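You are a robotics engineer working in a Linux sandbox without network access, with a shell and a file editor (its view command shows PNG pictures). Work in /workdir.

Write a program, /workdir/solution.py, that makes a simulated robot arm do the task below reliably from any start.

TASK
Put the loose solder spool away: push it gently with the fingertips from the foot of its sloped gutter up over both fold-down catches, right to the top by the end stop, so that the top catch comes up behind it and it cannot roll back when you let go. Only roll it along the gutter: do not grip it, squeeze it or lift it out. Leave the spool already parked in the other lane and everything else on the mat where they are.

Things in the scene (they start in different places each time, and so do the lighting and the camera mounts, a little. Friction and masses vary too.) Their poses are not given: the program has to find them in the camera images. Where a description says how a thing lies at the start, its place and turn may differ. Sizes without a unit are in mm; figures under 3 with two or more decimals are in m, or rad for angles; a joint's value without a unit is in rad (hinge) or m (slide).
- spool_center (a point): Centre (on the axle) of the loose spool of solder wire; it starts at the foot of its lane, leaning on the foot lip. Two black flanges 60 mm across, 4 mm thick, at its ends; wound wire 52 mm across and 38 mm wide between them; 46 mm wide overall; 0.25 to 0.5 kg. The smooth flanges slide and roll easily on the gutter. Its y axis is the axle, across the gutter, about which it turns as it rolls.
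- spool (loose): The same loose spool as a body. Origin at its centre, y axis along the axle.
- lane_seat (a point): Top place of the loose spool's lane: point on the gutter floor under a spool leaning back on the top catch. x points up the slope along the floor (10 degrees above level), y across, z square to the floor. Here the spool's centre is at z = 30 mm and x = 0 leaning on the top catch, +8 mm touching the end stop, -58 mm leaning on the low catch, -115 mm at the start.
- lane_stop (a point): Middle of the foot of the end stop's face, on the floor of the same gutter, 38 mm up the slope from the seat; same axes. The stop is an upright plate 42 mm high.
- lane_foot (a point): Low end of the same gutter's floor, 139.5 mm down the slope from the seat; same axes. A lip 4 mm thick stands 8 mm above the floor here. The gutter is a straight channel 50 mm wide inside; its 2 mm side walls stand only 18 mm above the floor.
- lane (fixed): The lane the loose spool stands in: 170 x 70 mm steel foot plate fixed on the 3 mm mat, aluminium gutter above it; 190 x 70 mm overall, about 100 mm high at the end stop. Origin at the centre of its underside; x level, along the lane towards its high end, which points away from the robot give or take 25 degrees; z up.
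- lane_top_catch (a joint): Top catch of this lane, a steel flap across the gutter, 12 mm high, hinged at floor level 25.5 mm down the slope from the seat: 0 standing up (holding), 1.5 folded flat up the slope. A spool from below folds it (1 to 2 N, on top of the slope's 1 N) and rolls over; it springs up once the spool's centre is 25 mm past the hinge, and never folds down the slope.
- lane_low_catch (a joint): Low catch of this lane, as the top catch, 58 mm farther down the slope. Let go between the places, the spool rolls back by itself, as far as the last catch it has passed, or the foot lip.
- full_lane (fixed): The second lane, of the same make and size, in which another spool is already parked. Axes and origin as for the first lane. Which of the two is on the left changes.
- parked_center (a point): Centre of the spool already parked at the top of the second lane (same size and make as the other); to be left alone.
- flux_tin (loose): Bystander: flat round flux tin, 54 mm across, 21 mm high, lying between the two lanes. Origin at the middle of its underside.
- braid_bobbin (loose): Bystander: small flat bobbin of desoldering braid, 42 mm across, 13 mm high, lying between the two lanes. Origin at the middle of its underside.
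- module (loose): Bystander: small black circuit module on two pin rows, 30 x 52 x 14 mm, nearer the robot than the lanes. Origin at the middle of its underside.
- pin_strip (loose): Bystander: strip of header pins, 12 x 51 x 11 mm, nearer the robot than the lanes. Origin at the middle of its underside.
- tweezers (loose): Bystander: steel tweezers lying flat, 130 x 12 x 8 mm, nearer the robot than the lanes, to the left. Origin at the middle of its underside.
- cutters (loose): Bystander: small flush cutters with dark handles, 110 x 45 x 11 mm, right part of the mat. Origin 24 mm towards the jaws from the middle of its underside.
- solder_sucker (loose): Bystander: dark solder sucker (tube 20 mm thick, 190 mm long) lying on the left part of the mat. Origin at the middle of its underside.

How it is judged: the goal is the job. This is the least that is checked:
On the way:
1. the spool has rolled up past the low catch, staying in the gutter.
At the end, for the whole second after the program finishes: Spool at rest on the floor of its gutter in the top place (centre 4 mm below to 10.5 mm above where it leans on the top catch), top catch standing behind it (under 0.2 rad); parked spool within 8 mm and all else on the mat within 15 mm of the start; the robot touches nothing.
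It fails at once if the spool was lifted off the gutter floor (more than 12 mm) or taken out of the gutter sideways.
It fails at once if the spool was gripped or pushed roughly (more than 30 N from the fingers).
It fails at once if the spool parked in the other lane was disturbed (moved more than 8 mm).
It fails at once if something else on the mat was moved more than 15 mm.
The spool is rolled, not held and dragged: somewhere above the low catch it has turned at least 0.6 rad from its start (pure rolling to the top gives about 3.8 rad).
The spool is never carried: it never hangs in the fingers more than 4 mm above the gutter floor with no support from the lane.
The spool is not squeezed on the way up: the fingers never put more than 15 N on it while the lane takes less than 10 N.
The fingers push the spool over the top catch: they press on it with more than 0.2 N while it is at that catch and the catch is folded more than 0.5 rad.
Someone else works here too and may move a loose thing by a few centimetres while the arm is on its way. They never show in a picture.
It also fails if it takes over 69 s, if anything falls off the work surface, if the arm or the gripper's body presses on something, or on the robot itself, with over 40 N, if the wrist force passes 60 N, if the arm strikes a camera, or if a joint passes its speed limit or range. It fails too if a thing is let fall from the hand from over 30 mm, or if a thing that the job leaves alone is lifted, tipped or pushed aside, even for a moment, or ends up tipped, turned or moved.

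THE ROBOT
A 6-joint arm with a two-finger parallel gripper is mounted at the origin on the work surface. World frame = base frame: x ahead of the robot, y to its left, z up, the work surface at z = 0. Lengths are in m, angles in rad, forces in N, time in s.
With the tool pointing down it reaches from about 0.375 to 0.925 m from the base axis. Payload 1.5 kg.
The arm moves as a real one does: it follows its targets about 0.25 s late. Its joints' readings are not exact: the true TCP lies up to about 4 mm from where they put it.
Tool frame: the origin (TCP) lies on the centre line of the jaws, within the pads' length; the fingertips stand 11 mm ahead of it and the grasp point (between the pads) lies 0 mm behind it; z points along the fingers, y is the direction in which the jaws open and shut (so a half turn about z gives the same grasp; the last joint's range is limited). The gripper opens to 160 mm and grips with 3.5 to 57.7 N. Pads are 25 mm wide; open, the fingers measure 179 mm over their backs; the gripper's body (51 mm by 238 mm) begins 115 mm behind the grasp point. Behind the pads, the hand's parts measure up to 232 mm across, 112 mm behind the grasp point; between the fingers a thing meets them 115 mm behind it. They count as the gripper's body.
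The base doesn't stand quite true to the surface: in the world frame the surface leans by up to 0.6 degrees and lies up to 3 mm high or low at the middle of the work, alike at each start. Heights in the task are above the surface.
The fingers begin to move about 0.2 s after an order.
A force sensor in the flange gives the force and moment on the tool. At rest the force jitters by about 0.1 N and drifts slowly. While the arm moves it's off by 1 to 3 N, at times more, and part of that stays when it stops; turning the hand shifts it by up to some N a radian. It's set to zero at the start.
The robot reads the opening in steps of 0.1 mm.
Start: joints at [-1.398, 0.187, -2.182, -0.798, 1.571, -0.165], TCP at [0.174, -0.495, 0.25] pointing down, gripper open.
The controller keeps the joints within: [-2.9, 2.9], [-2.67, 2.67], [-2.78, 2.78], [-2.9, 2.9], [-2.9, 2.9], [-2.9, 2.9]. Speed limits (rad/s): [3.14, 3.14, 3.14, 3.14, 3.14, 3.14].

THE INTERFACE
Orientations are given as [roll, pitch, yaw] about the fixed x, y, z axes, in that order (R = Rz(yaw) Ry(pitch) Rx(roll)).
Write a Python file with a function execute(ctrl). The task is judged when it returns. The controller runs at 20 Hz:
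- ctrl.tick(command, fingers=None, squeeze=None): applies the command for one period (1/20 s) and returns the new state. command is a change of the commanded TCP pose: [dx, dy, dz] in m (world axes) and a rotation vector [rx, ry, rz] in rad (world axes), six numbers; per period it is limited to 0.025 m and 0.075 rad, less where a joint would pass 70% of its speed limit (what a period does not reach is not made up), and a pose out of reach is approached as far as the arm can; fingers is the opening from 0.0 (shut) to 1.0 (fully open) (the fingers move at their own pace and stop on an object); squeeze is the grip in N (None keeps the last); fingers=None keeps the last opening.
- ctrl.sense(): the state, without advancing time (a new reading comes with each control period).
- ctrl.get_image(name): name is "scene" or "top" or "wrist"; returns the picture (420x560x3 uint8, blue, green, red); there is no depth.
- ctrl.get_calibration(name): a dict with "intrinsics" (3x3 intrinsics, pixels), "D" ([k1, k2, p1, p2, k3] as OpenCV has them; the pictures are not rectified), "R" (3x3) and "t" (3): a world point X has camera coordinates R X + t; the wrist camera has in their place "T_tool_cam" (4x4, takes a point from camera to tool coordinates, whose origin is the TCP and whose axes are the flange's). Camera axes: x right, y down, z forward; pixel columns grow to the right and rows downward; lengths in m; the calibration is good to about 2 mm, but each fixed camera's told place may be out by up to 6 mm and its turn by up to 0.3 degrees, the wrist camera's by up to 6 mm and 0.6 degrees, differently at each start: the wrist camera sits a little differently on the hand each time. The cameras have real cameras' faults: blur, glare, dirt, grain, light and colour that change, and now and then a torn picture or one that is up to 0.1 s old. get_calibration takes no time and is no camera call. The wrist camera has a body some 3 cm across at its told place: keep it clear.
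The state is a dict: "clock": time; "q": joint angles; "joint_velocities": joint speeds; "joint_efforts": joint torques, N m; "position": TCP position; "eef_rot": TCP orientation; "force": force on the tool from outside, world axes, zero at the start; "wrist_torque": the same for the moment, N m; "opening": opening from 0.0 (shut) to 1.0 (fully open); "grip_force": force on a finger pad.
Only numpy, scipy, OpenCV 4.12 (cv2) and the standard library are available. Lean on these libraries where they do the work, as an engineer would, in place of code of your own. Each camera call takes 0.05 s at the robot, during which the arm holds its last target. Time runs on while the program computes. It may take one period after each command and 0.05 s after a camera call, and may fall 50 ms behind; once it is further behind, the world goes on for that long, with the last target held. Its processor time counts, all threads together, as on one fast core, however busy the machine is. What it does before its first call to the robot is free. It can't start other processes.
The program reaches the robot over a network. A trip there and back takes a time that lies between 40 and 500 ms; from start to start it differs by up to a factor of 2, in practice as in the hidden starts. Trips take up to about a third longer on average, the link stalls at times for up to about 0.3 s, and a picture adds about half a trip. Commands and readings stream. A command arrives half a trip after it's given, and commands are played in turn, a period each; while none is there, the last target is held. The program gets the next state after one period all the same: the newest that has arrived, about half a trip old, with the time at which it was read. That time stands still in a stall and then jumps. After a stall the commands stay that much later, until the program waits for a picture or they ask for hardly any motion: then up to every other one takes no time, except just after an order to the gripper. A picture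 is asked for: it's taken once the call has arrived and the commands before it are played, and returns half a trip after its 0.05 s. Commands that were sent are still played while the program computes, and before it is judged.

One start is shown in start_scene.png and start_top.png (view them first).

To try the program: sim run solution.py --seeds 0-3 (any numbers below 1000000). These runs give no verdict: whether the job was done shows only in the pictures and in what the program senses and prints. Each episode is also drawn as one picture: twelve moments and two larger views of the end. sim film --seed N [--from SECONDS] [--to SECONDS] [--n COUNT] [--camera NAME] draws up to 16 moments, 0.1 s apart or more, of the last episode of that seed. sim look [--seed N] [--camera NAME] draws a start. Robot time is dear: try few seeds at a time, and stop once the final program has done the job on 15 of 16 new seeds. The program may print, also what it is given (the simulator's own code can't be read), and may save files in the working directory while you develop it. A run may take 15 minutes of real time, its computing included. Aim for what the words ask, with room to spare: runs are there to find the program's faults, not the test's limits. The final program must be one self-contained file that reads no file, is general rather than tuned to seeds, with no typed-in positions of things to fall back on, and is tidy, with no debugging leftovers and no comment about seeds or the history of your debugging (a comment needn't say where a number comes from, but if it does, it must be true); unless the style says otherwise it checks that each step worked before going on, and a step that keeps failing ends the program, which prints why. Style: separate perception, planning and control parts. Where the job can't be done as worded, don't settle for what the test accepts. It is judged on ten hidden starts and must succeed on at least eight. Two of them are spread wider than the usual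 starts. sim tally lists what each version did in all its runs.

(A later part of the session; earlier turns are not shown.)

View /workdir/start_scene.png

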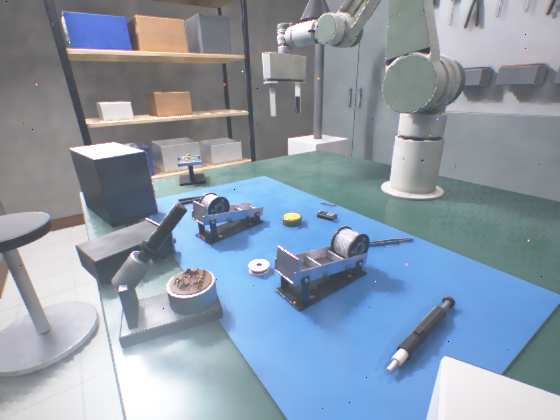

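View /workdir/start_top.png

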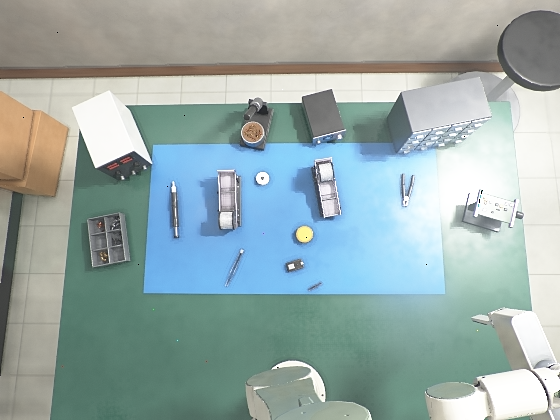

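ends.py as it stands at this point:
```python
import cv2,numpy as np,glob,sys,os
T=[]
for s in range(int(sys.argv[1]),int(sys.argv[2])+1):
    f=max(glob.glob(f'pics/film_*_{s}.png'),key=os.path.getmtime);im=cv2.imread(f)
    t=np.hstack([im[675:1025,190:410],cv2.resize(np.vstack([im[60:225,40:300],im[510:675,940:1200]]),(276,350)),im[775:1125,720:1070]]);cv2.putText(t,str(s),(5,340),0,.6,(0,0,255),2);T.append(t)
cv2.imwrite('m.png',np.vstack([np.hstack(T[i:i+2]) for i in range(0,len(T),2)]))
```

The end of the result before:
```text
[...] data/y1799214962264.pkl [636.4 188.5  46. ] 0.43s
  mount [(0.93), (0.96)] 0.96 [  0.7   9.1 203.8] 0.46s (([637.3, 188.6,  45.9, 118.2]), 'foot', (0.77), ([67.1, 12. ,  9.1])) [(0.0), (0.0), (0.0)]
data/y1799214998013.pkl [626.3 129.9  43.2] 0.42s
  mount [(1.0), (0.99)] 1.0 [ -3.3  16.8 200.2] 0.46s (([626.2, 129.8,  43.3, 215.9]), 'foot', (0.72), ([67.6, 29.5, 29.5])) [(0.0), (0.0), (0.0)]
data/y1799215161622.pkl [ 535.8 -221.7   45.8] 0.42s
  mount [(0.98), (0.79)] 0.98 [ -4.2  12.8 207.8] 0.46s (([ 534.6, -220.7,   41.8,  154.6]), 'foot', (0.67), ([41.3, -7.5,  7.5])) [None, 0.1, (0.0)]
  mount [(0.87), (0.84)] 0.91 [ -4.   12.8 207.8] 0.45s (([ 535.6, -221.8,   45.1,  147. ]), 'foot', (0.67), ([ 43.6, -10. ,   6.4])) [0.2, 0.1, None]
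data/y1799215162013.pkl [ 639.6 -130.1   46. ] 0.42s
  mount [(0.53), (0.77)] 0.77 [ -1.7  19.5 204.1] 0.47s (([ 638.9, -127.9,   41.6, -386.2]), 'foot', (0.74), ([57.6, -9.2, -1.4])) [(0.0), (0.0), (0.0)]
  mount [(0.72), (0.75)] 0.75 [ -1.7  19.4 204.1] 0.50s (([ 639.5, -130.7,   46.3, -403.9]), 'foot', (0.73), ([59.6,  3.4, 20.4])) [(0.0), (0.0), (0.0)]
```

```bash
cd /workdir; md5sum solution.py; sim run solution.py --seeds 3000-3007 | grep -v -e drawn -e printed; python3 ends.py 3000 3007
```

View /workdir/m.png

```text
b9012d2fcaabc8fc6091c1104b219dd6  solution.py
seed 3000: ran (42.38 s, 1.13 s of it while the program computed)
  peaks (forces smoothed over 0.04 s; joint_speed as a share of its limit): {'wrist_N': 7.2, 'joint_speed': 0.45}
    Done: the spool rests in the top place.
seed 3001: ran (41.63 s, 1.12 s of it while the program computed)
  peaks (forces smoothed over 0.04 s; joint_speed as a share of its limit): {'wrist_N': 7.91, 'joint_speed': 0.35}
    Done: the spool rests in the top place.
seed 3002: ran (41.41 s, 1.15 s of it while the program computed)
  peaks (forces smoothed over 0.04 s; joint_speed as a share of its limit): {'wrist_N': 6.5, 'joint_speed': 0.31}
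    Done: the spool rests in the top place.
seed 3003: ran (42.18 s, 1.13 s of it while the program computed)
  peaks (forces smoothed over 0.04 s; joint_speed as a share of its limit): {'wrist_N': 7.51, 'joint_speed': 0.21}
    Done: the spool rests in the top place.
seed 3004: ran (43.95 s, 1.03 s of it while the program computed)
  peaks (forces smoothed over 0.04 s; joint_speed as a share of its limit): {'wrist_N': 8.21, 'joint_speed': 0.21}
    Done: the spool rests in the top place.
seed 3005: ran (41.55 s, 1.11 s of it while the program computed)
  peaks (forces smoothed over 0.04 s; joint_speed as a share of its limit): {'wrist_N': 8.82, 'joint_speed': 0.21}
    Done: the spool rests in the top place.
seed 3006: ran (44.12 s, 1.07 s of it while the program computed)
  peaks (forces smoothed over 0.04 s; joint_speed as a share of its limit): {'wrist_N': 8.85, 'joint_speed': 0.39}
    Done: the spool rests in the top place.
seed 3007: ran (42.93 s, 1.08 s of it while the program computed)
  peaks (forces smoothed over 0.04 s; joint_speed as a share of its limit): {'wrist_N': 7.25, 'joint_speed': 0.32}
    Done: the spool rests in the top place.
8 run
```

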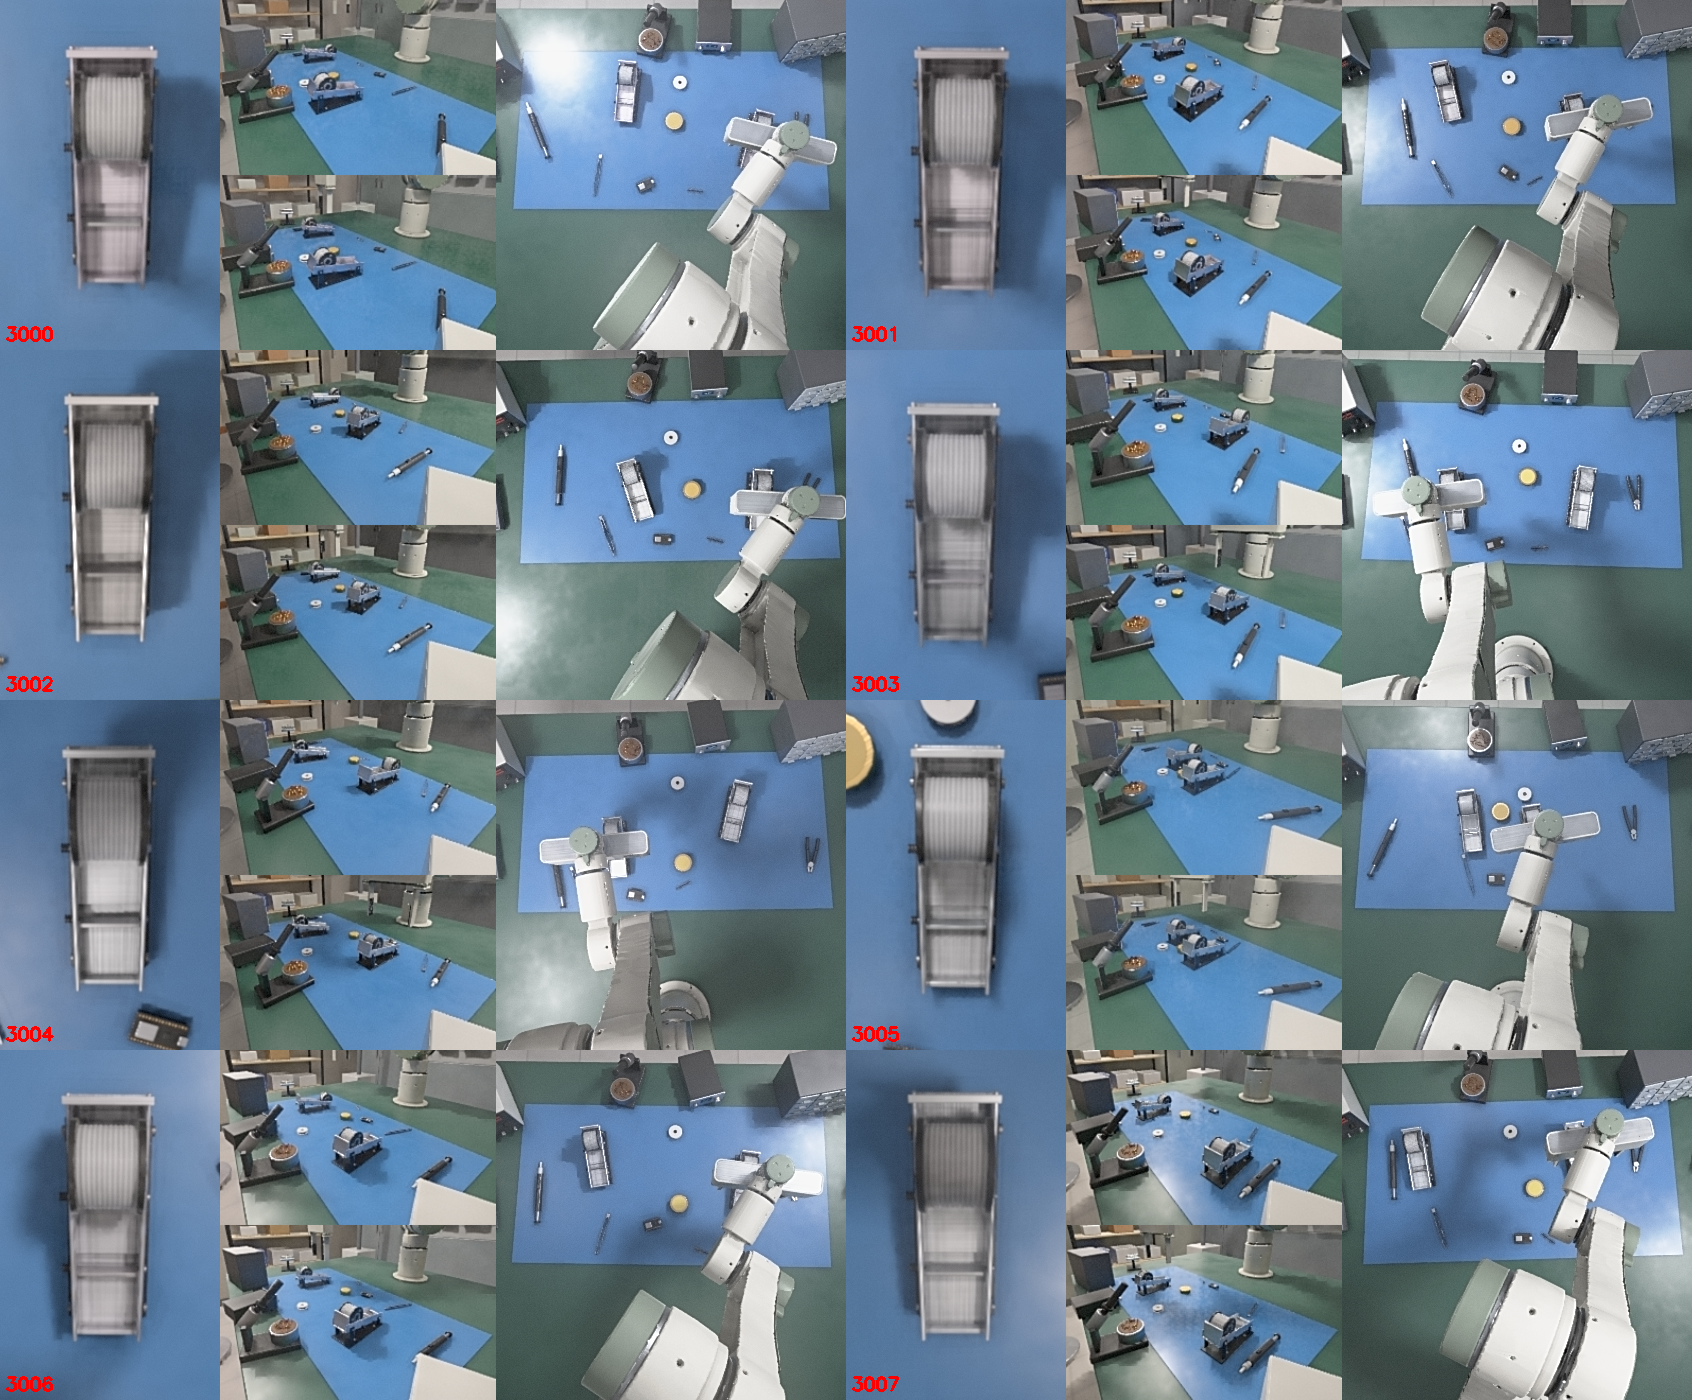

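```bash
cd /workdir; sim run solution.py --seeds 3008-3015 | grep -v -e drawn -e printed; python3 ends.py 3008 3015; sim tally; md5sum solution.py; sed -n 1,345p solution.py
```

View /workdir/m.png

```text
seed 3008: ran (43.12 s, 1.19 s of it while the program computed)
  peaks (forces smoothed over 0.04 s; joint_speed as a share of its limit): {'wrist_N': 6.77, 'joint_speed': 0.42}
    Done: the spool rests in the top place.
seed 3009: ran (42.78 s, 1.17 s of it while the program computed)
  peaks (forces smoothed over 0.04 s; joint_speed as a share of its limit): {'wrist_N': 7.83, 'joint_speed': 0.21}
    Done: the spool rests in the top place.
seed 3010: ran (41.23 s, 1.17 s of it while the program computed)
  peaks (forces smoothed over 0.04 s; joint_speed as a share of its limit): {'wrist_N': 7.17, 'joint_speed': 0.44}
    Done: the spool rests in the top place.
seed 3011: ran (44.6 s, 1.14 s of it while the program computed)
  peaks (forces smoothed over 0.04 s; joint_speed as a share of its limit): {'wrist_N': 8.67, 'joint_speed': 0.4}
    Done: the spool rests in the top place.
seed 3012: ran (41.56 s, 1.08 s of it while the program computed)
  peaks (forces smoothed over 0.04 s; joint_speed as a share of its limit): {'wrist_N': 7.29, 'joint_speed': 0.42}
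    Done: the spool rests in the top place.
seed 3013: ran (40.8 s, 1.08 s of it while the program computed)
  peaks (forces smoothed over 0.04 s; joint_speed as a share of its limit): {'wrist_N': 7.54, 'joint_speed': 0.37}
    Done: the spool rests in the top place.
seed 3014: ran (42.33 s, 1.05 s of it while the program computed)
  peaks (forces smoothed over 0.04 s; joint_speed as a share of its limit): {'wrist_N': 6.26, 'joint_speed': 0.3}
    Done: the spool rests in the top place.
seed 3015: ran (41.63 s, 1.18 s of it while the program computed)
  peaks (forces smoothed over 0.04 s; joint_speed as a share of its limit): {'wrist_N': 7.67, 'joint_speed': 0.4}
    Done: the spool rests in the top place.
8 run
version 1, ex1.py: 1 runs, on seeds 0; peak wrist force 1 N, highest fall 0 mm, largest shift of a thing to be left alone 0 mm
version 2, ex2.py: 3 runs, on seeds 0-2; peak wrist force 2 N, highest fall 0 mm, largest shift of a thing to be left alone 0 mm
version 3, ex3.py: 2 runs, on seeds 3-4; peak wrist force 9 N, highest fall 0 mm, largest shift of a thing to be left alone 0 mm
version 4, dev.py: 4 runs, on seeds 111,116,125,130; peak wrist force 8 N, highest fall 0 mm, largest shift of a thing to be left alone 0 mm
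version 5, dev_lean.py: 1 runs, on seeds 125; peak wrist force 8 N, highest fall 0 mm, largest shift of a thing to be left alone 0 mm
version 6, dev_retry.py: 1 runs, on seeds 137; peak wrist force 3 N, highest fall 0 mm, largest shift of a thing to be left alone 0 mm
version 7, dev_retry1.py: 1 runs, on seeds 137; peak wrist force 8 N, highest fall 0 mm, largest shift of a thing to be left alone 0 mm
version 8, dev_retry2.py: 1 runs, on seeds 149; peak wrist force 9 N, highest fall 0 mm, largest shift of a thing to be left alone 0 mm
version 9, solution.py: 10 runs, on seeds 2000-2009; peak wrist force 10 N, highest fall 0 mm, largest shift of a thing to be left alone 0 mm
version 10, dev_s.py: 2 runs, on seeds 2004,2008; peak wrist force 1 N, highest fall 0 mm, largest shift of a thing to be left alone 0 mm
version 11, solution.py as it stands: 16 runs, on seeds 3000-3015; peak wrist force 9 N, highest fall 0 mm, largest shift of a thing to be left alone 0 mm
b9012d2fcaabc8fc6091c1104b219dd6  solution.py
"""Roll the loose solder spool up its gutter, over both catches, into the top place.

The top camera finds the two lanes and tells which spool lies low.  The wrist camera,
its mount corrected from the finger pads it sees, measures that lane closely.  The shut
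fingertips then push the spool up the slope until they feel it meet the end stop, and
the wrist camera checks that it stayed at the top.

Lengths are in m.  The lane frame has its origin at the seat, x up the slope and z
square to the gutter floor.  Poses are 4x4 matrices.
"""
import itertools
from dataclasses import dataclass, replace

import cv2
import numpy as np
from scipy.ndimage import gaussian_filter1d
from scipy.optimize import least_squares
from scipy.spatial.transform import Rotation


class StepFailed(Exception):
    """A step did not work; the message says why."""


# ---------------------------------------------------------------- geometry

SLOPE = np.radians(10)
SEAT_HEIGHT = 0.0485                    # above the work surface
FLANGE_RADIUS, WIRE_RADIUS = 0.030, 0.026
PLACES = {"foot": -0.115, "low": -0.058, "top": 0.0}    # where a spool can rest
MAX_OPENING = 0.160
TIP_AHEAD = 0.011                       # fingertips ahead of the TCP
TIP_HALF_WIDTH = 0.011


def pose(rotation=None, position=(0, 0, 0)):
    matrix = np.eye(4)
    if rotation is not None:
        matrix[:3, :3] = rotation.as_matrix()
    matrix[:3, 3] = position
    return matrix


def rotation_of(matrix):
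    return Rotation.from_matrix(matrix[:3, :3])


def transform(matrix, points):
    return np.asarray(points) @ matrix[:3, :3].T + matrix[:3, 3]


def box(xs, ys, zs):
    return np.array(list(itertools.product(xs, ys, zs)))


def spool_ring(along, radius, ys, angles):
    """Points round the axle of a spool at `along`; angle 0 is straight above the axle."""
    return np.array([[along + radius * np.sin(a), y, FLANGE_RADIUS + radius * np.cos(a)]
                     for a in angles for y in ys])


def lane_shape(along):
    """The convex parts of a lane whose spool is at `along`, in the lane frame."""
    turn = np.linspace(0, 2 * np.pi, 24, endpoint=False)
    foot_plate = box((-0.1305, 0.0395), (-0.035, 0.035), (0.003 - SEAT_HEIGHT, 0.006 - SEAT_HEIGHT))
    return [
        box((-0.1395, 0.045), (0.025, 0.027), (-0.003, 0.018)),         # side walls
        box((-0.1395, 0.045), (-0.027, -0.025), (-0.003, 0.018)),
        box((-0.1395, 0.045), (-0.026, 0.026), (-0.003, 0.0)),          # floor
        box((-0.1395, -0.1355), (-0.026, 0.026), (0.0, 0.008)),         # foot lip
        box((0.038, 0.042), (-0.027, 0.027), (0.0, 0.042)),             # end stop
        spool_ring(along, FLANGE_RADIUS, (0.019, 0.023), turn),
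        spool_ring(along, FLANGE_RADIUS, (-0.023, -0.019), turn),
        spool_ring(along, WIRE_RADIUS, (-0.019, 0.019), turn),
        Rotation.from_euler("y", SLOPE).apply(foot_plate),
    ]


def pad_shapes(opening):
    """The two black finger pads, in the tool frame."""
    inner = opening * MAX_OPENING / 2
    return [np.vstack([box((-half, half), (side * inner, side * (inner + 0.0024)), (z,))
                       for half, z in ((0.0104, TIP_AHEAD), (0.0111, -0.054))])
            for side in (1, -1)]


@dataclass(frozen=True)
class Lane:
    """A lane's seat and heading in the world, and the place where its spool rests."""
    x: float
    y: float
    z: float
    yaw: float
    place: str = "foot"

    @property
    def level_frame(self):
        return pose(Rotation.from_euler("z", self.yaw), (self.x, self.y, self.z))

    @property
    def frame(self):
        return self.level_frame @ pose(Rotation.from_euler("y", -SLOPE))


# -------------------------------------------------------------- perception

@dataclass
class View:
    """A picture, with its camera's calibration and pose."""
    image: np.ndarray
    calibration: dict
    camera: np.ndarray

    def project(self, points, frame=np.eye(4)):
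        local = transform(np.linalg.inv(self.camera) @ frame, points)
        return cv2.projectPoints(local, np.zeros(3), np.zeros(3), self.calibration["intrinsics"],
                                 self.calibration["D"])[0][:, 0]

    @property
    def blueness(self):
        return self.image[..., 0] - self.image[..., 2]

    @property
    def log_brightness(self):
        return np.log(self.image.max(axis=2) + 60)


def sample(channel, pixels):
    """Values of an image at an (n, m, 2) grid of pixel positions."""
    return cv2.remap(channel, pixels.astype(np.float32), None, cv2.INTER_LINEAR,
                     borderMode=cv2.BORDER_REPLICATE)


def outline(view, parts, frame, spacing=3.0):
    """3D points on the silhouette of convex parts, and their outward normals in the picture."""
    points, normals, owners, hulls = [], [], [], []
    for index, part in enumerate(parts):
        pixels = view.project(part, frame)
        corners = cv2.convexHull(pixels.astype(np.float32), returnPoints=False)[:, 0]
        hulls.append(pixels[corners].astype(np.float32))
        for a, b in zip(corners, np.roll(corners, -1)):
            edge = pixels[b] - pixels[a]
            length = np.linalg.norm(edge)
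            count = round(length / spacing)
            for share in (np.arange(count) + 0.5) / max(count, 1):
                points.append(part[a] + share * (part[b] - part[a]))
                normals.append((edge[1] / length, -edge[0] / length))
                owners.append(index)
    points, normals = np.array(points), np.array(normals)
    beside = view.project(points, frame) + 0.5 * normals
    free = [all(cv2.pointPolygonTest(hull, tuple(pixel), False) < 0
                for index, hull in enumerate(hulls) if index != owner)
            for pixel, owner in zip(beside, owners)]
    return points[free], normals[free]


def best_shift(channel, pixels, normals, search):
    """The shift of an outline, up to `search` pixels each way, that puts most of it on rising edges."""
    shifts = np.mgrid[-search:search + 1:2, -search:search + 1:2].reshape(2, -1).T
    moved = pixels[None] + shifts[:, None]
    rise = sample(channel, moved + 2.5 * normals) - sample(channel, moved - 2.5 * normals)
    typical = np.median(rise.max(axis=0)) + 1e-6
    return shifts[np.tanh(2 * rise / typical).sum(axis=1).argmax()]


def match_edges(view, channel, parts, frame, reach, search):
    """Pair silhouette points with the steepest outward rise of `channel` within `reach` pixels.

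    Returns the points, their normals, the matched pixels and the share that found an edge.
    """
    points, normals = outline(view, parts, frame)
    pixels = view.project(points, frame)
    if search:
        pixels += best_shift(channel, pixels, normals, search)
    steps = np.arange(-reach - 2, reach + 2.1, 0.5)
    profiles = sample(channel, pixels[:, None] + steps[:, None] * normals[:, None])
    rise = gaussian_filter1d(profiles, 2, axis=1, order=1)[:, 4:-4]
    best = rise.argmax(axis=1)
    peak = best.clip(1, rise.shape[1] - 2)
    before, at, after = (rise[np.arange(len(peak)), peak + k] for k in (-1, 0, 1))
    offset = steps[4 + peak] + 0.25 * (before - after) / np.minimum(before - 2 * at + after, -1e-9)
    in_picture = np.all((pixels > 3) & (pixels < np.array(channel.shape[::-1]) - 4), axis=1)
    found = (best == peak) & (at > max(0.3 * np.median(at), 0)) & in_picture
    return points[found], normals[found], (pixels + offset[:, None] * normals)[found], found.mean()


def fit_outline(views, channels, parts, frame_of, start, spread, search, reaches):
    """Fit the parameters of `frame_of` so that the parts' silhouette lies on the pictures' edges.

    `spread` is how far each parameter is expected to be from `start`.  Blur makes a
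    silhouette grow or shrink a little, so that growth is fitted too.  Returns the
    parameters and the share of the silhouette that lies on an edge.
    """
    spread = np.append(spread, 0.7)
    start = np.append(start, 0.0)

    def misses(values, matches):
        frame = frame_of(values[:-1])
        return np.concatenate([np.sum((view.project(points, frame) - pixels) * normals, axis=1)
                               for view, (points, normals, pixels, _) in zip(views, matches)]) + values[-1]

    def residuals(values, matches, weights):
        return np.append(weights * misses(values, matches), 2 * (values - start) / spread)

    values = start
    for index, reach in enumerate(reaches):
        matches = [match_edges(view, channel, parts, frame_of(values[:-1]), reach, 0 if index else search)
                   for view, channel in zip(views, channels)]
        if min(len(match[0]) for match in matches) < 10:
            return values[:-1], 0.0
        for tolerance in (reach if index else np.inf, reach / 2, reach / 3):
            weights = 1 / np.hypot(1, misses(values, matches) / tolerance)      # Cauchy weights
            values = least_squares(residuals, values, args=(matches, weights), x_scale=spread, max_nfev=3).x
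    found = np.mean([match[3] for match in matches])
    return values[:-1], found * np.mean(np.abs(misses(values, matches)) < 1.5)


def fit_lane(views, lane, height_spread, search, reaches):
    values, support = fit_outline(views, [view.blueness for view in views], lane_shape(PLACES[lane.place]),
                                  lambda v: Lane(*v).frame, (lane.x, lane.y, lane.z, lane.yaw),
                                  (0.015, 0.015, height_spread, 0.06), search, reaches)
    return Lane(*values, lane.place), support


def spool_evidence(view, lane):
    """For each resting place, how much darker both flange rims are than the wire between them."""
    brightness = np.log(view.image.mean(axis=2) + 10)
    eye = transform(np.linalg.inv(lane.frame), view.camera[:3, 3])
    evidence = {}
    for place, along in PLACES.items():
        arc = np.arctan2(eye[0] - along, eye[2] - FLANGE_RADIUS) + np.linspace(-0.9, 0.9, 13)

        def shade(radius, ys):
            pixels = view.project(spool_ring(along, radius, ys, arc), lane.frame)
            return sample(brightness, pixels.reshape(len(arc), len(ys), 2))

        wire = np.median(shade(WIRE_RADIUS, np.linspace(-0.01, 0.01, 5)), axis=1)
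        rims = [shade(FLANGE_RADIUS, side * np.linspace(0.019, 0.023, 3)).min(axis=1) for side in (1, -1)]
        evidence[place] = float(min(np.percentile(wire - rim, 30) for rim in rims))
    return evidence


def lane_candidates(view, count=4):
    """Lane-sized patches that are not blue amid the blue mat, the clearest first."""
    cell = 0.003
    xs, ys = np.meshgrid(np.arange(0.3, 0.95, cell), np.arange(-0.6, 0.6, cell), indexing="ij")
    grid = np.stack([xs, ys, np.full_like(xs, SEAT_HEIGHT)], axis=-1)
    plan = sample(cv2.GaussianBlur(view.image, (0, 0), 0.8),
                  view.project(grid.reshape(-1, 3)).reshape(*xs.shape, 2))
    blue = (plan[..., 0] - plan[..., 2]) / (plan[..., 0] + plan[..., 2] + 20)
    blue = np.clip(blue / np.percentile(blue, 80), 0, 0.8)
    dx, dy = np.mgrid[-42:43, -42:43] * cell
    yaws = np.radians(np.arange(-60, 61, 4))
    scores = []
    for yaw in yaws:
        along, across = abs(dx * np.cos(yaw) + dy * np.sin(yaw)), abs(dy * np.cos(yaw) - dx * np.sin(yaw))
        body = (along < 0.09) & (across < 0.028)
        border = (along < 0.11) & (across < 0.055) & ((along > 0.095) | (across > 0.036))
        inside, around = (cv2.filter2D(blue, -1, mask / mask.sum()) for mask in (body, border))
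        scores.append((around - inside) / (around + 0.3))
    scores = np.array(scores)
    lanes = []
    for _ in range(count):
        k, i, j = np.unravel_index(scores.argmax(), scores.shape)
        x, y, yaw = xs[i, j], ys[i, j], yaws[k]
        lanes.append((scores[k, i, j], Lane(x + 0.048 * np.cos(yaw), y + 0.048 * np.sin(yaw), SEAT_HEIGHT, yaw)))
        scores[:, np.hypot(xs - x, ys - y) < 0.1] = -1
    return lanes


def find_lanes(view):
    """The two lanes in a top view; first the one whose spool looks to be at the foot."""
    fits = []
    for score, guess in lane_candidates(view):
        lane, support = fit_lane([view], guess, 0.002, 6, (4, 3, 2))
        fits.append((score * support, lane))
    lanes = [lane for quality, lane in sorted(fits, key=lambda fit: -fit[0])[:2] if quality > 0.2]

    def lowness(lane):
        evidence = spool_evidence(view, lane)
        return evidence["foot"] - evidence["top"]

    return sorted(lanes, key=lowness, reverse=True)


def fit_camera_mount(images, calibration, opening):
    """The wrist camera's pose on the tool, from where it sees the open finger pads, and the fit's support."""
    def mount(values):
        return calibration["T_tool_cam"] @ pose(Rotation.from_rotvec(values[3:]), values[:3])

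    def fit(image):
        view = View(image, calibration, np.eye(4))
        return fit_outline([view], [view.log_brightness], pad_shapes(opening), lambda v: np.linalg.inv(mount(v)),
                           np.zeros(6), [0.006] * 3 + [0.005] * 3, 24, (12, 8, 5, 3, 2))

    # The pads stay put from picture to picture while glare moves, so the darkest pixels show them well.
    values, support = max(map(fit, [*images, np.min(images, axis=0)]), key=lambda result: result[1])
    return mount(values), support


def spool_place(sightings):
    """Where a spool rests, from (view, lane) pairs; None if the pictures do not show it clearly."""
    evidence = [spool_evidence(view, lane) for view, lane in sightings]
    ranked = sorted(((np.mean([e[place] for e in evidence]), place) for place in PLACES), reverse=True)
    (best, place), (second, _) = ranked[:2]
    return place if best > 0.15 and best > second + 0.1 else None


def measure_lane(views, top_view, guess):
    """Refine the top view's `guess` of a lane with wrist views; None if they are unclear."""
    fits = [fit_lane(views, replace(guess, place=place), 0.006, 24, (8, 4, 3)) for place in PLACES]
    agreed = [(lane, support) for lane, support in fits
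              if support > 0.5 and abs(lane.z - SEAT_HEIGHT) < 0.015
              and spool_place([(top_view, guess)] + [(view, lane) for view in views]) == lane.place]
    return max(agreed, key=lambda fit: fit[1])[0] if agreed else None


# ---------------------------------------------------------------- planning

PERIOD = 0.05               # s
TURN_SPEED = 0.7            # rad/s
TIP_HEIGHT = 0.024          # above the floor: clear of the catches, below the axle
CLEAR_HEIGHT = 0.085        # above the floor: clear of the spool
APPROACH_GAP = 0.014        # between fingers and wire when they go down behind the spool
CREEP_FROM = -0.002         # from this spool position on, the push is slow
STOP_FROM, STOP_TO = 0.003, 0.014   # spool positions between which the end stop must be felt
STALLED = -0.008            # a spool let go early can stall here, on the half-folded top catch
INNER_REACH = 0.385         # of the wrist from the base axis, with a margin
WRIST_BEHIND_TCP = 0.265
FINGERS_DOWN = Rotation.from_euler("x", np.pi)      # wrist camera on the uphill side

# Pairs of tool positions, from the seat, that show the wrist camera the whole lane.
VIEWPOINTS = (((-0.085, -0.04, 0.17), (-0.085, 0.0, 0.11)),
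              ((-0.060, 0.04, 0.15), (-0.070, 0.01, 0.12)))


def viewing_pose(lane, viewpoint):
    return lane.level_frame @ pose(FINGERS_DOWN, viewpoint)


def push_pose(lane, lean, along, tip_height=TIP_HEIGHT):
    """Tool pose that puts the side of the shut fingers against the wire of a spool at `along`.

    `lean` tips the hand from upright towards the lane's high end.
    """
```

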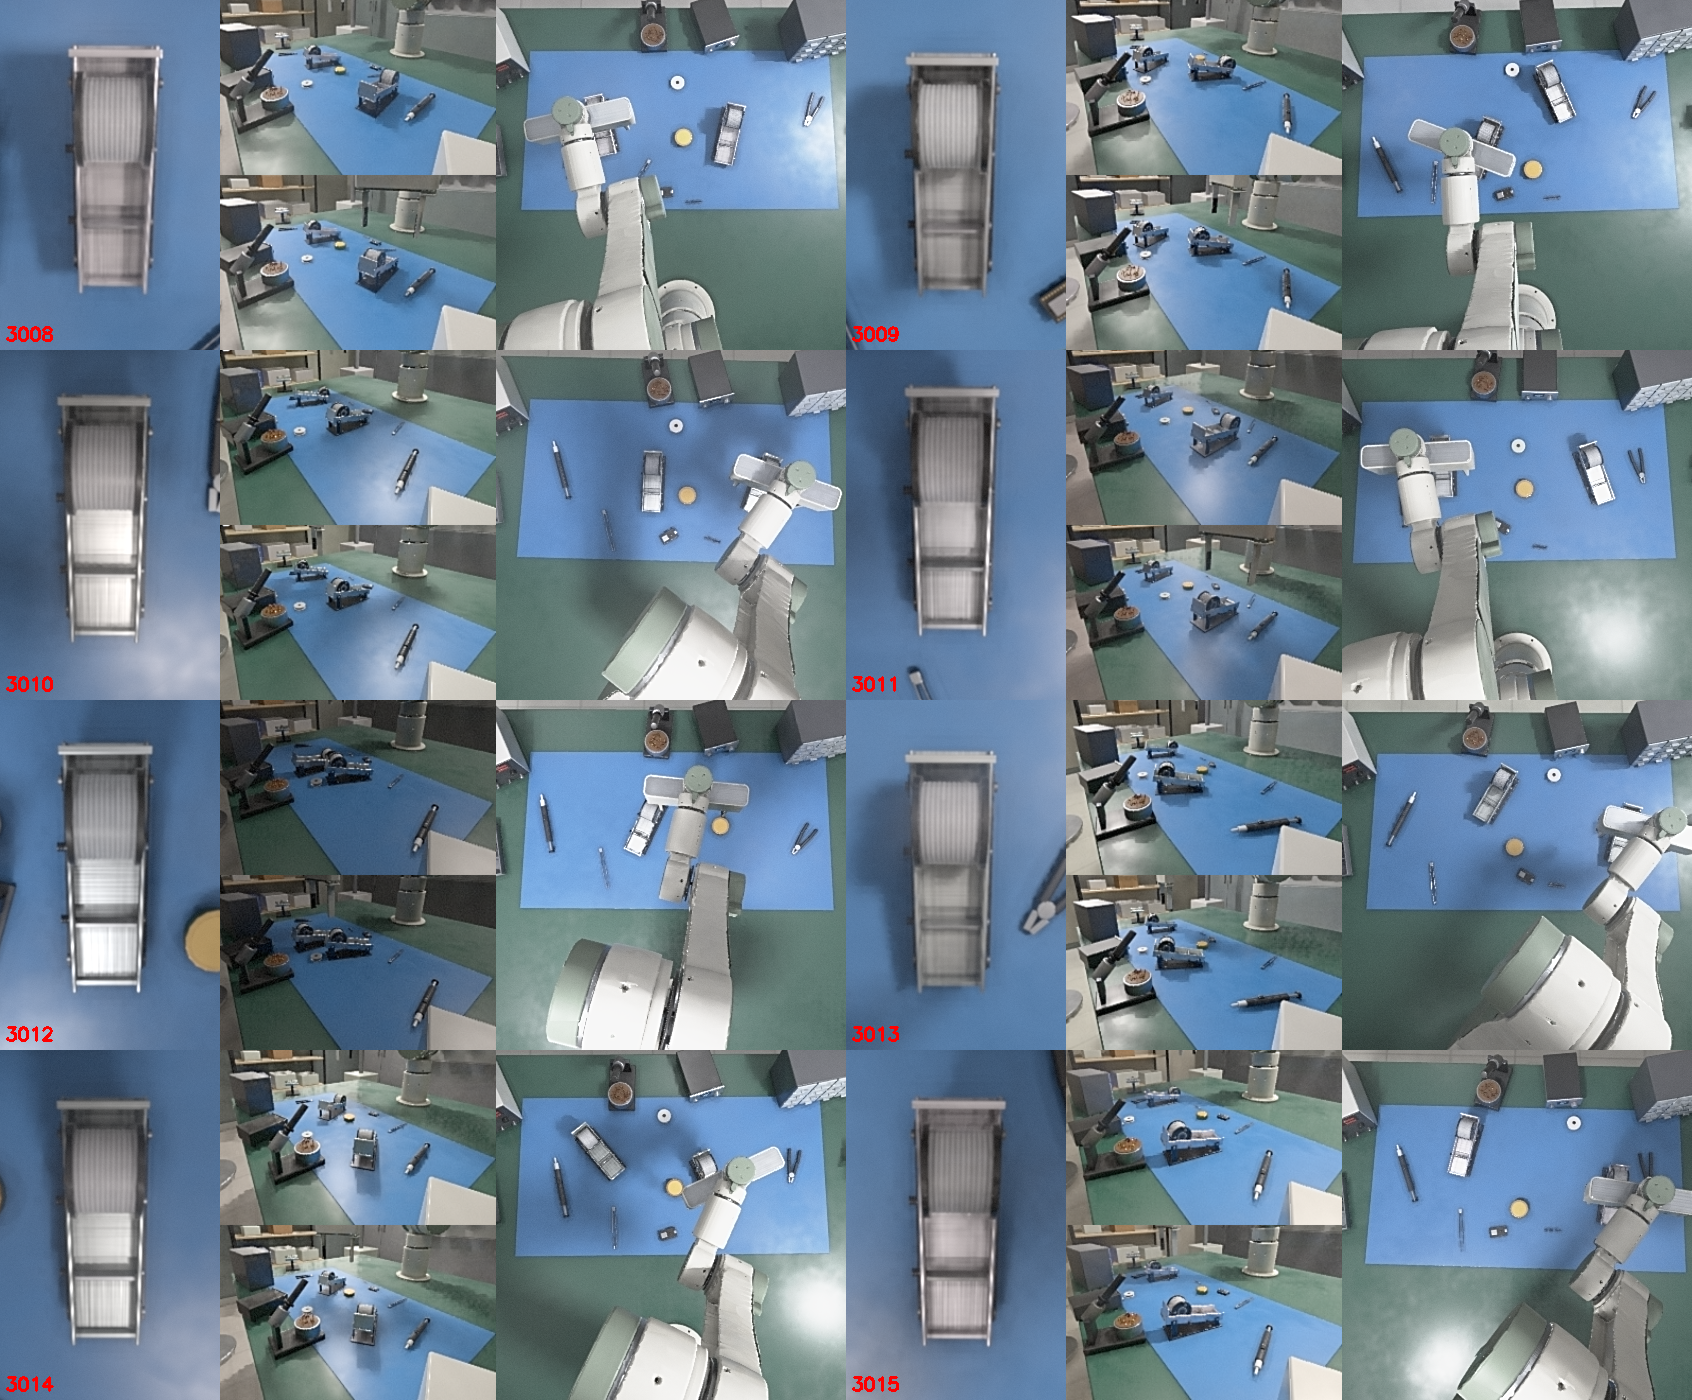

